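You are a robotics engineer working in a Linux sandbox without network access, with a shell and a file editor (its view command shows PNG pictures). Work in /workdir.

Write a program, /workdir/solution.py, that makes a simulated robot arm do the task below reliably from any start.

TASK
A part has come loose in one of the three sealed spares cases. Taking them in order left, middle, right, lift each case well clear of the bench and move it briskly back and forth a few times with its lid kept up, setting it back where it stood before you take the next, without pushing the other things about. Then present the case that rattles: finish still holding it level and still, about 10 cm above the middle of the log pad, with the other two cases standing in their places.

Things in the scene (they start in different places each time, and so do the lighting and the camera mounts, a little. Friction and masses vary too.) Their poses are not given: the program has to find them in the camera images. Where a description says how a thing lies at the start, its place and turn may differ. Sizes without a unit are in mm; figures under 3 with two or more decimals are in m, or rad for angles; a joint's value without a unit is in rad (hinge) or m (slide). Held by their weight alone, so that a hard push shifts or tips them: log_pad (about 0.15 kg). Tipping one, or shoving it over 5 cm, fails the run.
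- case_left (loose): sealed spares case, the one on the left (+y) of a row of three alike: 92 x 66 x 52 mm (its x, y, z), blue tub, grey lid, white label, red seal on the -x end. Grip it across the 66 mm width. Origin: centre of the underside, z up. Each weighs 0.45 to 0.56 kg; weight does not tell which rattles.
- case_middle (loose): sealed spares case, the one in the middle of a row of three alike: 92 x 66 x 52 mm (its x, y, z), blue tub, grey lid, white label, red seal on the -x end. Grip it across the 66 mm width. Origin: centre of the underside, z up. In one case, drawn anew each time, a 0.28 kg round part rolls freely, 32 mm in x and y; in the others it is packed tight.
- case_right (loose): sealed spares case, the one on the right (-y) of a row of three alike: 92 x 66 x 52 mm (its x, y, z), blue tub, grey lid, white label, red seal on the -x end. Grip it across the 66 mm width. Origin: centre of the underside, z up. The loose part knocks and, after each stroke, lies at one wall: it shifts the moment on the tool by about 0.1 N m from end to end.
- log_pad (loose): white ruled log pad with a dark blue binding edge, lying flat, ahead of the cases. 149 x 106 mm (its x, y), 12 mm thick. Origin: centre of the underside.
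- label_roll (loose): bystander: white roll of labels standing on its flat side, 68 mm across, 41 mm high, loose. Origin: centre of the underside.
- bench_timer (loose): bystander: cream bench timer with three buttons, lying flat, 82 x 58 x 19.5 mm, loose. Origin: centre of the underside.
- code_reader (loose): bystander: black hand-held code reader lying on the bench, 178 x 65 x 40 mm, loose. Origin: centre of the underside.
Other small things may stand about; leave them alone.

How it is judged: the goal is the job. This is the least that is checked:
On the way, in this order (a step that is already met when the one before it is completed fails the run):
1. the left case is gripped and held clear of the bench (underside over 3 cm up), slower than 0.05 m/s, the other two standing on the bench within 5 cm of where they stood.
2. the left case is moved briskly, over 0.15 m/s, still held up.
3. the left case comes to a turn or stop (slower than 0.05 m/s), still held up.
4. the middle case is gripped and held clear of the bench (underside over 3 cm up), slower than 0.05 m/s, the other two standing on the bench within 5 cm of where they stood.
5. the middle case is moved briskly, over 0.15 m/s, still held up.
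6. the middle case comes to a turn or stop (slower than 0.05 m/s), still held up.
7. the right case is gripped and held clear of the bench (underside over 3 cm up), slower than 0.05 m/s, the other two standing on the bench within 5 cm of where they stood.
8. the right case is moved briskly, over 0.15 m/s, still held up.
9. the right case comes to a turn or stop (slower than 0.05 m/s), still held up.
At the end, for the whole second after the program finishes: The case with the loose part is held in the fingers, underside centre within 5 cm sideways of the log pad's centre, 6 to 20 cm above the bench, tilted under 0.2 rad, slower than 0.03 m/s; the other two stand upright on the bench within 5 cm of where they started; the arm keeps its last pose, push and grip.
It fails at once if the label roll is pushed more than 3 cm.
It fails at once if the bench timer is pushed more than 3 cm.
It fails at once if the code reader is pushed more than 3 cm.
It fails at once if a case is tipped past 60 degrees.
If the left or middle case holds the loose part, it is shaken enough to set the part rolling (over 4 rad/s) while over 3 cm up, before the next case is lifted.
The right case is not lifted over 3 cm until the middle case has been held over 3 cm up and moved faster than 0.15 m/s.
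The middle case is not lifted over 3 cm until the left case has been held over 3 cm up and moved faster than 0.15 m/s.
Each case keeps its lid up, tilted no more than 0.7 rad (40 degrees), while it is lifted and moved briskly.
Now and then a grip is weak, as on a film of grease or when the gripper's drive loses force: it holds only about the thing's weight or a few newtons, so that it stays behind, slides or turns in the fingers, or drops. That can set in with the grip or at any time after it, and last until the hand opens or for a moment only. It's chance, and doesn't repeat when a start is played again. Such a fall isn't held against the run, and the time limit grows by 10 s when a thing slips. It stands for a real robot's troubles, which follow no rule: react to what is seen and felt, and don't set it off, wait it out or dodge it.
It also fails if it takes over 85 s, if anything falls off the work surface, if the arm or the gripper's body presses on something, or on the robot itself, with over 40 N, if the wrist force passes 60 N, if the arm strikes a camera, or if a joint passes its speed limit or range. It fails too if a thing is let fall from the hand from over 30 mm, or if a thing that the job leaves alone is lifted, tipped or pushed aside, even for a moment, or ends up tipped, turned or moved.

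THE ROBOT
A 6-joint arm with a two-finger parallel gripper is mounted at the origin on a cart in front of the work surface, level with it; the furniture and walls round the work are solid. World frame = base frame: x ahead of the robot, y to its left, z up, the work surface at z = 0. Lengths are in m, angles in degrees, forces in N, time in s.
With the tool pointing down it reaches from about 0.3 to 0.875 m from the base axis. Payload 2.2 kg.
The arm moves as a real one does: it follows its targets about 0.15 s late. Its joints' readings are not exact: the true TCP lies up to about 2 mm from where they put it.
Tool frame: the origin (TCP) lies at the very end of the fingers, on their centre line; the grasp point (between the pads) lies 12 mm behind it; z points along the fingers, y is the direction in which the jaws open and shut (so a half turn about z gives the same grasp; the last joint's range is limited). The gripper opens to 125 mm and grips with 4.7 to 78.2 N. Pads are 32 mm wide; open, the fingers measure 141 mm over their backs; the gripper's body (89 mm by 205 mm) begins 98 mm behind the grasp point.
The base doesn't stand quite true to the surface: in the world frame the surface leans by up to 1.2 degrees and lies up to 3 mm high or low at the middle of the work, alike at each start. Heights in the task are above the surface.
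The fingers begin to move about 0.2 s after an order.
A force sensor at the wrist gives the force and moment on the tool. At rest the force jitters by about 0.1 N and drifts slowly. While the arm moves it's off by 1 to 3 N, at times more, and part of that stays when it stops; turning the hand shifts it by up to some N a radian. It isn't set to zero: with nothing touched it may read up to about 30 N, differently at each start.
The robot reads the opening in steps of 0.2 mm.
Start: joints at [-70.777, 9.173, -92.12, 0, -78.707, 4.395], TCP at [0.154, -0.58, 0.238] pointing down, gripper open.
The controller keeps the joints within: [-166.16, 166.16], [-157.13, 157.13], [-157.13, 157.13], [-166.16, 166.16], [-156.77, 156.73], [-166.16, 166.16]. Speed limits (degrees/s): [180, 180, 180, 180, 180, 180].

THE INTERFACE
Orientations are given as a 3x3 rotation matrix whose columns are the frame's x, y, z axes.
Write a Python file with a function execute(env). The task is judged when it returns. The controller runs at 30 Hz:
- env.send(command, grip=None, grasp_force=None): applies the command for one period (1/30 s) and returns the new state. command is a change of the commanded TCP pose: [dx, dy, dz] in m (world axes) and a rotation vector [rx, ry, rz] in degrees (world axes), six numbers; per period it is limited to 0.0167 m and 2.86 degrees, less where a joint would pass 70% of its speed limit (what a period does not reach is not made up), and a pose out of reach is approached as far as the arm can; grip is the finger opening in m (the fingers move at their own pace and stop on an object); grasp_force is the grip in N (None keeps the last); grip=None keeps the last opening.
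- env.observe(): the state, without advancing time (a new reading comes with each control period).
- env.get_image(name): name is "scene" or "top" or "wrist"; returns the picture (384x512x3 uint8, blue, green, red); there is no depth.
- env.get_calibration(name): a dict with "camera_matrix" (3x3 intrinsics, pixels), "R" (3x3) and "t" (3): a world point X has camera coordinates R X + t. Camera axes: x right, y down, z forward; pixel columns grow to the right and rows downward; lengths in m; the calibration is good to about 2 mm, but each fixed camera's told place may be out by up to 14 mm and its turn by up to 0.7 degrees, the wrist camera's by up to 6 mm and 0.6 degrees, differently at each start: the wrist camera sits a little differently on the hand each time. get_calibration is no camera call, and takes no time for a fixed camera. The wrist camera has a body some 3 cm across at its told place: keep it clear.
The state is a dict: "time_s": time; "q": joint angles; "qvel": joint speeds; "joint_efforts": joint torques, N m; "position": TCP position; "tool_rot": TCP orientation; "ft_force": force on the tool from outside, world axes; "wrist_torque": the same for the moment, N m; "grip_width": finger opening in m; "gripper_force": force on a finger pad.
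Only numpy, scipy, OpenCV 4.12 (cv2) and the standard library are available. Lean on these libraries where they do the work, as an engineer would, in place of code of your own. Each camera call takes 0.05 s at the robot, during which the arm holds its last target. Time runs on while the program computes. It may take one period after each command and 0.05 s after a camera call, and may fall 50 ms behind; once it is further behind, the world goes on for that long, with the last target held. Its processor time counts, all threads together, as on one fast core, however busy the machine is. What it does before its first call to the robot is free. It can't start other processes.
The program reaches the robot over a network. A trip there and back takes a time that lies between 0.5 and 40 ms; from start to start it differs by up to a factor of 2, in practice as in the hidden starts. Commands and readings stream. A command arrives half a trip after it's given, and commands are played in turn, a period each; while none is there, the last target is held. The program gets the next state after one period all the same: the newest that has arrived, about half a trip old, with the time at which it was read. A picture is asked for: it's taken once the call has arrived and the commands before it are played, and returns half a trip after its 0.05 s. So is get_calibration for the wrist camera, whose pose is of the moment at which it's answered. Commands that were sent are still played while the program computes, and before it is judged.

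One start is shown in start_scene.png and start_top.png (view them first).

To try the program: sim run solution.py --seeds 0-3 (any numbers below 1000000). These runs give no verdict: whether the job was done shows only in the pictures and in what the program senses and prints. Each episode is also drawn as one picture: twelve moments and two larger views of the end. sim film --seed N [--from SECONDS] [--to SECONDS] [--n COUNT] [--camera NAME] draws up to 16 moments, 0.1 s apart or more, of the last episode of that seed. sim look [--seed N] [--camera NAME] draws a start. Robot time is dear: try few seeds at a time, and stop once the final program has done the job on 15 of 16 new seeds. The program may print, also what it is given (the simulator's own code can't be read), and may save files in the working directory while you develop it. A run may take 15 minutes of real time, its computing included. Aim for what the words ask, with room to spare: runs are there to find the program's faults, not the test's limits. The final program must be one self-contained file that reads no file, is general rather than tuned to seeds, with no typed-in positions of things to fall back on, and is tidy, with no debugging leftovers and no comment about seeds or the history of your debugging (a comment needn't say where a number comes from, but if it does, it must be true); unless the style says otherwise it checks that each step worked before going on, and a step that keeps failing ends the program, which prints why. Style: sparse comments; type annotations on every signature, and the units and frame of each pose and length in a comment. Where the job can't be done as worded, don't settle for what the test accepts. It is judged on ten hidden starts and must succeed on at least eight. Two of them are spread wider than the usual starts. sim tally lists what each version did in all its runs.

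View /workdir/start_scene.png

View /workdir/start_top.png

```bash
cd /workdir; ls -la; sim --help; sim run --help; sim look --help; sim film --help; nproc; python3 -V
```

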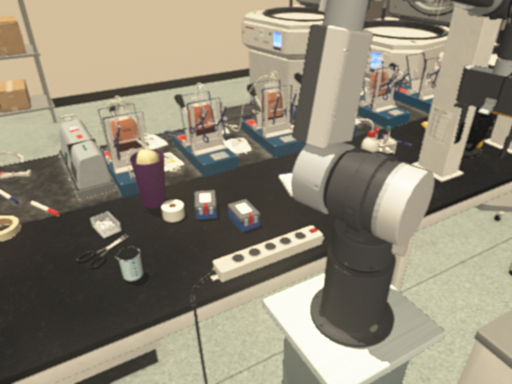

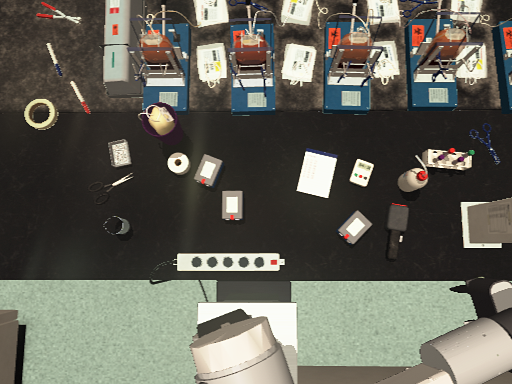

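```text
total 560
drwxr-xr-x  3 agent agent   4096 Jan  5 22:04 .
drwxr-xr-x 23 root  root    4096 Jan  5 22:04 ..
drwxr-xr-x  2 agent agent   4096 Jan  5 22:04 pics
-rw-r--r--  1 agent agent 265949 Jan  1  1970 start_scene.png
-rw-r--r--  1 agent agent 294655 Jan  1  1970 start_top.png
usage: sim [-h] {run,look,film,tally} ...

positional arguments:
  {run,look,film,tally}

options:
  -h, --help            show this help message and exit
usage: sim run [-h] [--seeds SEEDS] [--film] program

positional arguments:
  program

options:
  -h, --help     show this help message and exit
  --seeds SEEDS
  --film
usage: sim look [-h] [--seed SEED] [--camera CAMERA]

options:
  -h, --help       show this help message and exit
  --seed SEED
  --camera CAMERA
usage: sim film [-h] [--seed SEED] [--from START] [--to STOP] [--n N]
                [--camera CAMERA]

options:
  -h, --help       show this help message and exit
  --seed SEED
  --from START
  --to STOP
  --n N
  --camera CAMERA
4
Python 3.13.15
```

```bash
cd /workdir; for s in 0 1 2 3 4 5 6 7 8 9 10 11; do sim look --seed $s --camera top; done; sim look --seed 0 --camera wrist; ls pics; sim tally
```

```text
picture: /workdir/pics/look_1.png
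picture: /workdir/pics/look_2.png
picture: /workdir/pics/look_3.png
picture: /workdir/pics/look_4.png
picture: /workdir/pics/look_5.png
picture: /workdir/pics/look_6.png
picture: /workdir/pics/look_7.png
picture: /workdir/pics/look_8.png
picture: /workdir/pics/look_9.png
picture: /workdir/pics/look_10.png
picture: /workdir/pics/look_11.png
picture: /workdir/pics/look_12.png
picture: /workdir/pics/look_13.png
look_1.png
look_10.png
look_11.png
look_12.png
look_13.png
look_2.png
look_3.png
look_4.png
look_5.png
look_6.png
look_7.png
look_8.png
look_9.png
no runs yet
```

```bash
cd /workdir; python3 -c "
import cv2,numpy as np
im=[cv2.imread(f'pics/look_{i}.png') for i in range(1,13)]
print(im[0].shape)
cv2.imwrite('m1.png',np.vstack([np.hstack(im[i:i+3]) for i in (0,3,6,9)]))
"
```

View /workdir/m1.png

View /workdir/pics/look_13.png

```text
(384, 512, 3)
```

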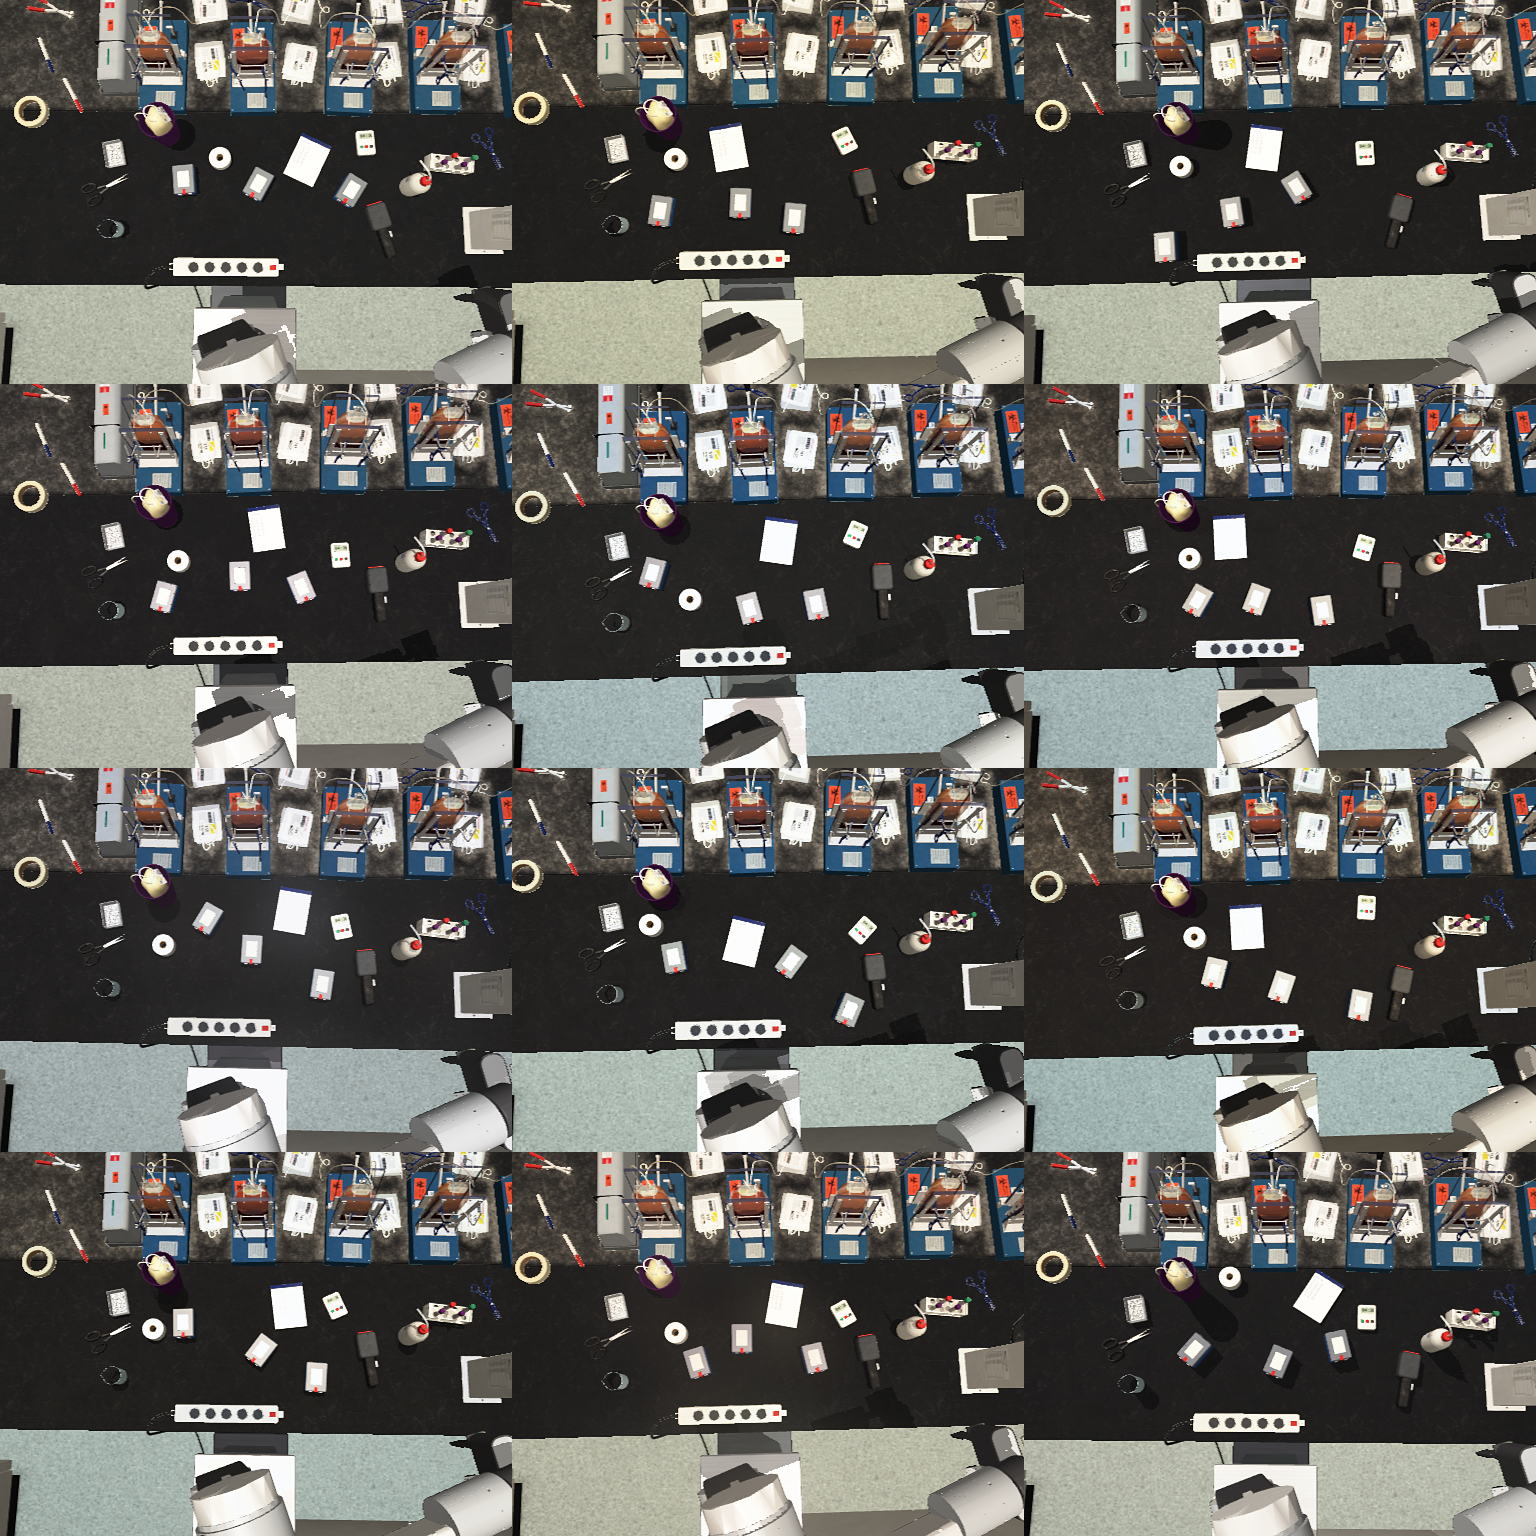

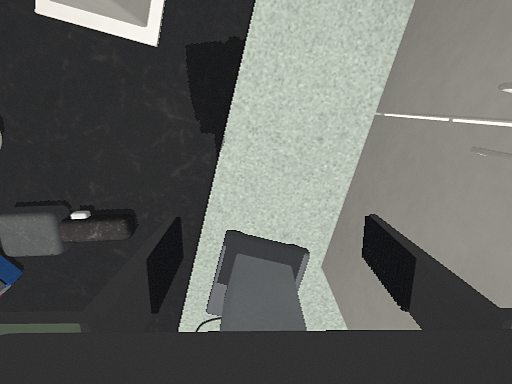

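```bash
cd /workdir; mkdir -p d; cat > probe.py <<'E'
import numpy as np, cv2, pickle
from scipy.spatial.transform import Rotation as Ro
def execute(env):
    out=[]
    s=env.observe(); print(s)
    for n in ('top','scene','wrist'):
        c=env.get_calibration(n); print(n,c); out.append((n,env.get_image(n),c,env.observe()))
    p=np.array(s['position']); R=np.array(s['tool_rot'])
    def go(p1,dyaw,T):
        nonlocal p
        n=int(T*30); u=np.linspace(0,1,n+1); u=10*u**3-15*u**4+6*u**5
        for d in np.diff(u): env.send(np.r_[(p1-p)*d,0,0,dyaw*d])
        p=np.array(p1)
        for i in range(12): s=env.send(np.zeros(6))
        print(p,s['position'],s['tool_rot'],s['q'],s['ft_force'],s['wrist_torque'])
        out.append(('wrist',env.get_image('wrist'),env.get_calibration('wrist'),env.observe()))
    go(np.array([.45,-.2,.25]),75,2.0)
    go(np.array([.5,0,.16]),0,1.2)
    out.append(('scene',env.get_image('scene'),env.get_calibration('scene'),env.observe()))
    out.append(('top',env.get_image('top'),env.get_calibration('top'),env.observe()))
    pickle.dump(out,open('d/probe.pkl','wb'))
E
sim run probe.py --seeds 0; python3 -c "
import pickle,cv2,numpy as np
o=pickle.load(open('d/probe.pkl','rb'))
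cv2.imwrite('m1.png',cv2.resize(np.vstack([np.hstack([o[3][1],o[4][1]]),np.hstack([o[5][1],o[6][1]])]),None,fx=1.5,fy=1.5))
for n,i,c,s in o:
  R=np.array(c['R']);C=-R.T@c['t'];T=np.array(s['tool_rot']);print(n,C,T.T@(C-s['position']),(T.T@R.T).round(3))
"
```

View /workdir/m1.png

```text
seed 0: ran (5.93 s)
  peaks (forces smoothed over 0.04 s; joint_speed as a share of its limit): {'wrist_N': 1.51, 'joint_speed': 0.29}
  printed:
    {'time_s': 0.0, 'q': array([-70.77502728,   9.17357729, -92.12347643,   0.14264459,
           -78.72525119,   4.39195807]), 'qvel': array([ 0.08084949, -0.04828583, -0.0968697 , -0.03590957, -0.10826931,
           -0.02040582]), 'joint_efforts': array([-9.23758471e-03, -4.46390442e+01,  3.38185529e+01, -1.86568209e+00,
           -3.21004834e-02,  7.53899195e-03]), 'position': array([ 0.1544506 , -0.57952988,  0.23830168]), 'tool_rot': array([[ 2.55532415e-01, -9.66798037e-01,  2.17741885e-03],
           [-9.66800317e-01, -2.55530381e-01,  1.17097727e-03],
           [-5.75701860e-04, -2.40435188e-03, -9.99996944e-01]]), 'ft_force': array([  3.7797292 ,   7.31012802, -12.24736577]), 'wrist_torque': array([ 0.24978726, -0.00978863,  0.07220438]), 'gripper_force': 0.0, 'grip_width': 0.12509499999999998}
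    top {'camera_matrix': array([[414.83209706,   0.        , 256.89636504],
           [  0.        , 414.83209706, 190.47494112],
           [  0.        ,   0.        ,   1.        ]]), 'R': array([[-0.00309871, -0.99991505,  0.01266027],
           [-0.99117368,  0.0013932 , -0.13256241],
           [ 0.13253351, -0.0129593 , -0.9910938 ]]), 't': array([-0.03433118,  0.52645761,  1.28518849])}
    scene {'camera_matrix': array([[422.48614178,   0.        , 263.23017875],
           [  0.        , 422.48614178, 198.52561374],
           [  0.        ,   0.        ,   1.        ]]), 'R': array([[-0.54295844, -0.83948295, -0.02155249],
           [-0.43997115,  0.30623646, -0.84418281],
           [ 0.71527724, -0.4488737 , -0.53562195]]), 't': array([0.20295261, 0.26078351, 1.0163906 ])}
    wrist {'camera_matrix': array([[314.6393789 ,   0.        , 254.19465244],
           [  0.        , 314.6393789 , 190.40307315],
           [  0.        ,   0.        ,   1.        ]]), 'R': array([[-0.9667881 , -0.25557294, -0.00180215],
           [-0.24767689,  0.93513225,  0.2533453 ],
           [-0.06306295,  0.24537757, -0.96737424]]), 't': array([0.01157183, 0.54907619, 0.60109694])}
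    [ 0.45 -0.2   0.25] [ 0.44879643 -0.20097198  0.25018391] [[ 9.99991578e-01 -4.10354499e-03  7.03801001e-05]
     [-4.10354217e-03 -9.99991580e-01 -4.02482167e-05]
     [ 7.05446678e-05  3.99590701e-05 -9.99999997e-01]] [-1.87604688e+01 -6.53880210e+00 -1.06850955e+02 -9.01208780e-04
     -7.96832869e+01 -1.85251910e+01] [ -3.80214786   3.4391496  -12.47147199] [0.01526465 0.15437685 0.04851333]
    [0.5  0.   0.16] [ 0.49911215 -0.00138113  0.16049914] [[ 9.99991577e-01 -4.09258661e-03  3.11168484e-04]
     [-4.09243759e-03 -9.99991512e-01 -4.78033681e-04]
     [ 3.13122237e-04  4.76756217e-04 -9.99999837e-01]] [ 5.14662169e+00 -1.90539147e+00 -1.12284783e+02 -3.08095214e-02
     -6.96053111e+01  5.39183884e+00] [ -3.8912055    3.52794815 -12.45334184] [0.01523043 0.14600222 0.04567698]
seed 0 drawn, picture: /workdir/pics/film_1_0.png
1 run
top [ 0.351374   -0.01840659  1.34396548] [-0.49282548 -0.33636788 -1.10458866] [[ 0.966 -0.254  0.047]
 [ 0.258  0.958 -0.123]
 [-0.014  0.13   0.991]]
scene [-0.50206901  0.54674485  0.7689242 ] [-1.25691889  0.34572575 -0.53076703] [[ 0.673 -0.408  0.617]
 [ 0.739  0.349 -0.576]
 [ 0.019  0.844  0.537]]
wrist [ 0.18508794 -0.65799711  0.44240068] [ 0.08355854 -0.01014026 -0.20410215] [[ 0.    -0.968 -0.253]
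 [ 1.     0.     0.001]
 [-0.001 -0.253  0.968]]
wrist [ 0.5325228  -0.1910729   0.45429186] [ 0.08355578 -0.01006797 -0.20411359] [[ 0.    -0.968 -0.253]
 [ 1.    -0.     0.001]
 [-0.001 -0.253  0.968]]
wrist [0.58268105 0.00856266 0.36448149] [ 0.08357192 -0.01005113 -0.20410765] [[ 0.    -0.968 -0.253]
 [ 1.    -0.     0.001]
 [-0.001 -0.253  0.968]]
scene [-0.50206901  0.54674485  0.7689242 ] [-1.00308189 -0.54393054 -0.60897369] [[-0.54  -0.441  0.717]
 [ 0.841 -0.305  0.446]
 [ 0.022  0.844  0.536]]
top [ 0.351374   -0.01840659  1.34396548] [-0.14765729  0.01841772 -1.18374288] [[ 0.    -0.991  0.133]
 [ 1.     0.002  0.012]
 [-0.012  0.133  0.991]]
```

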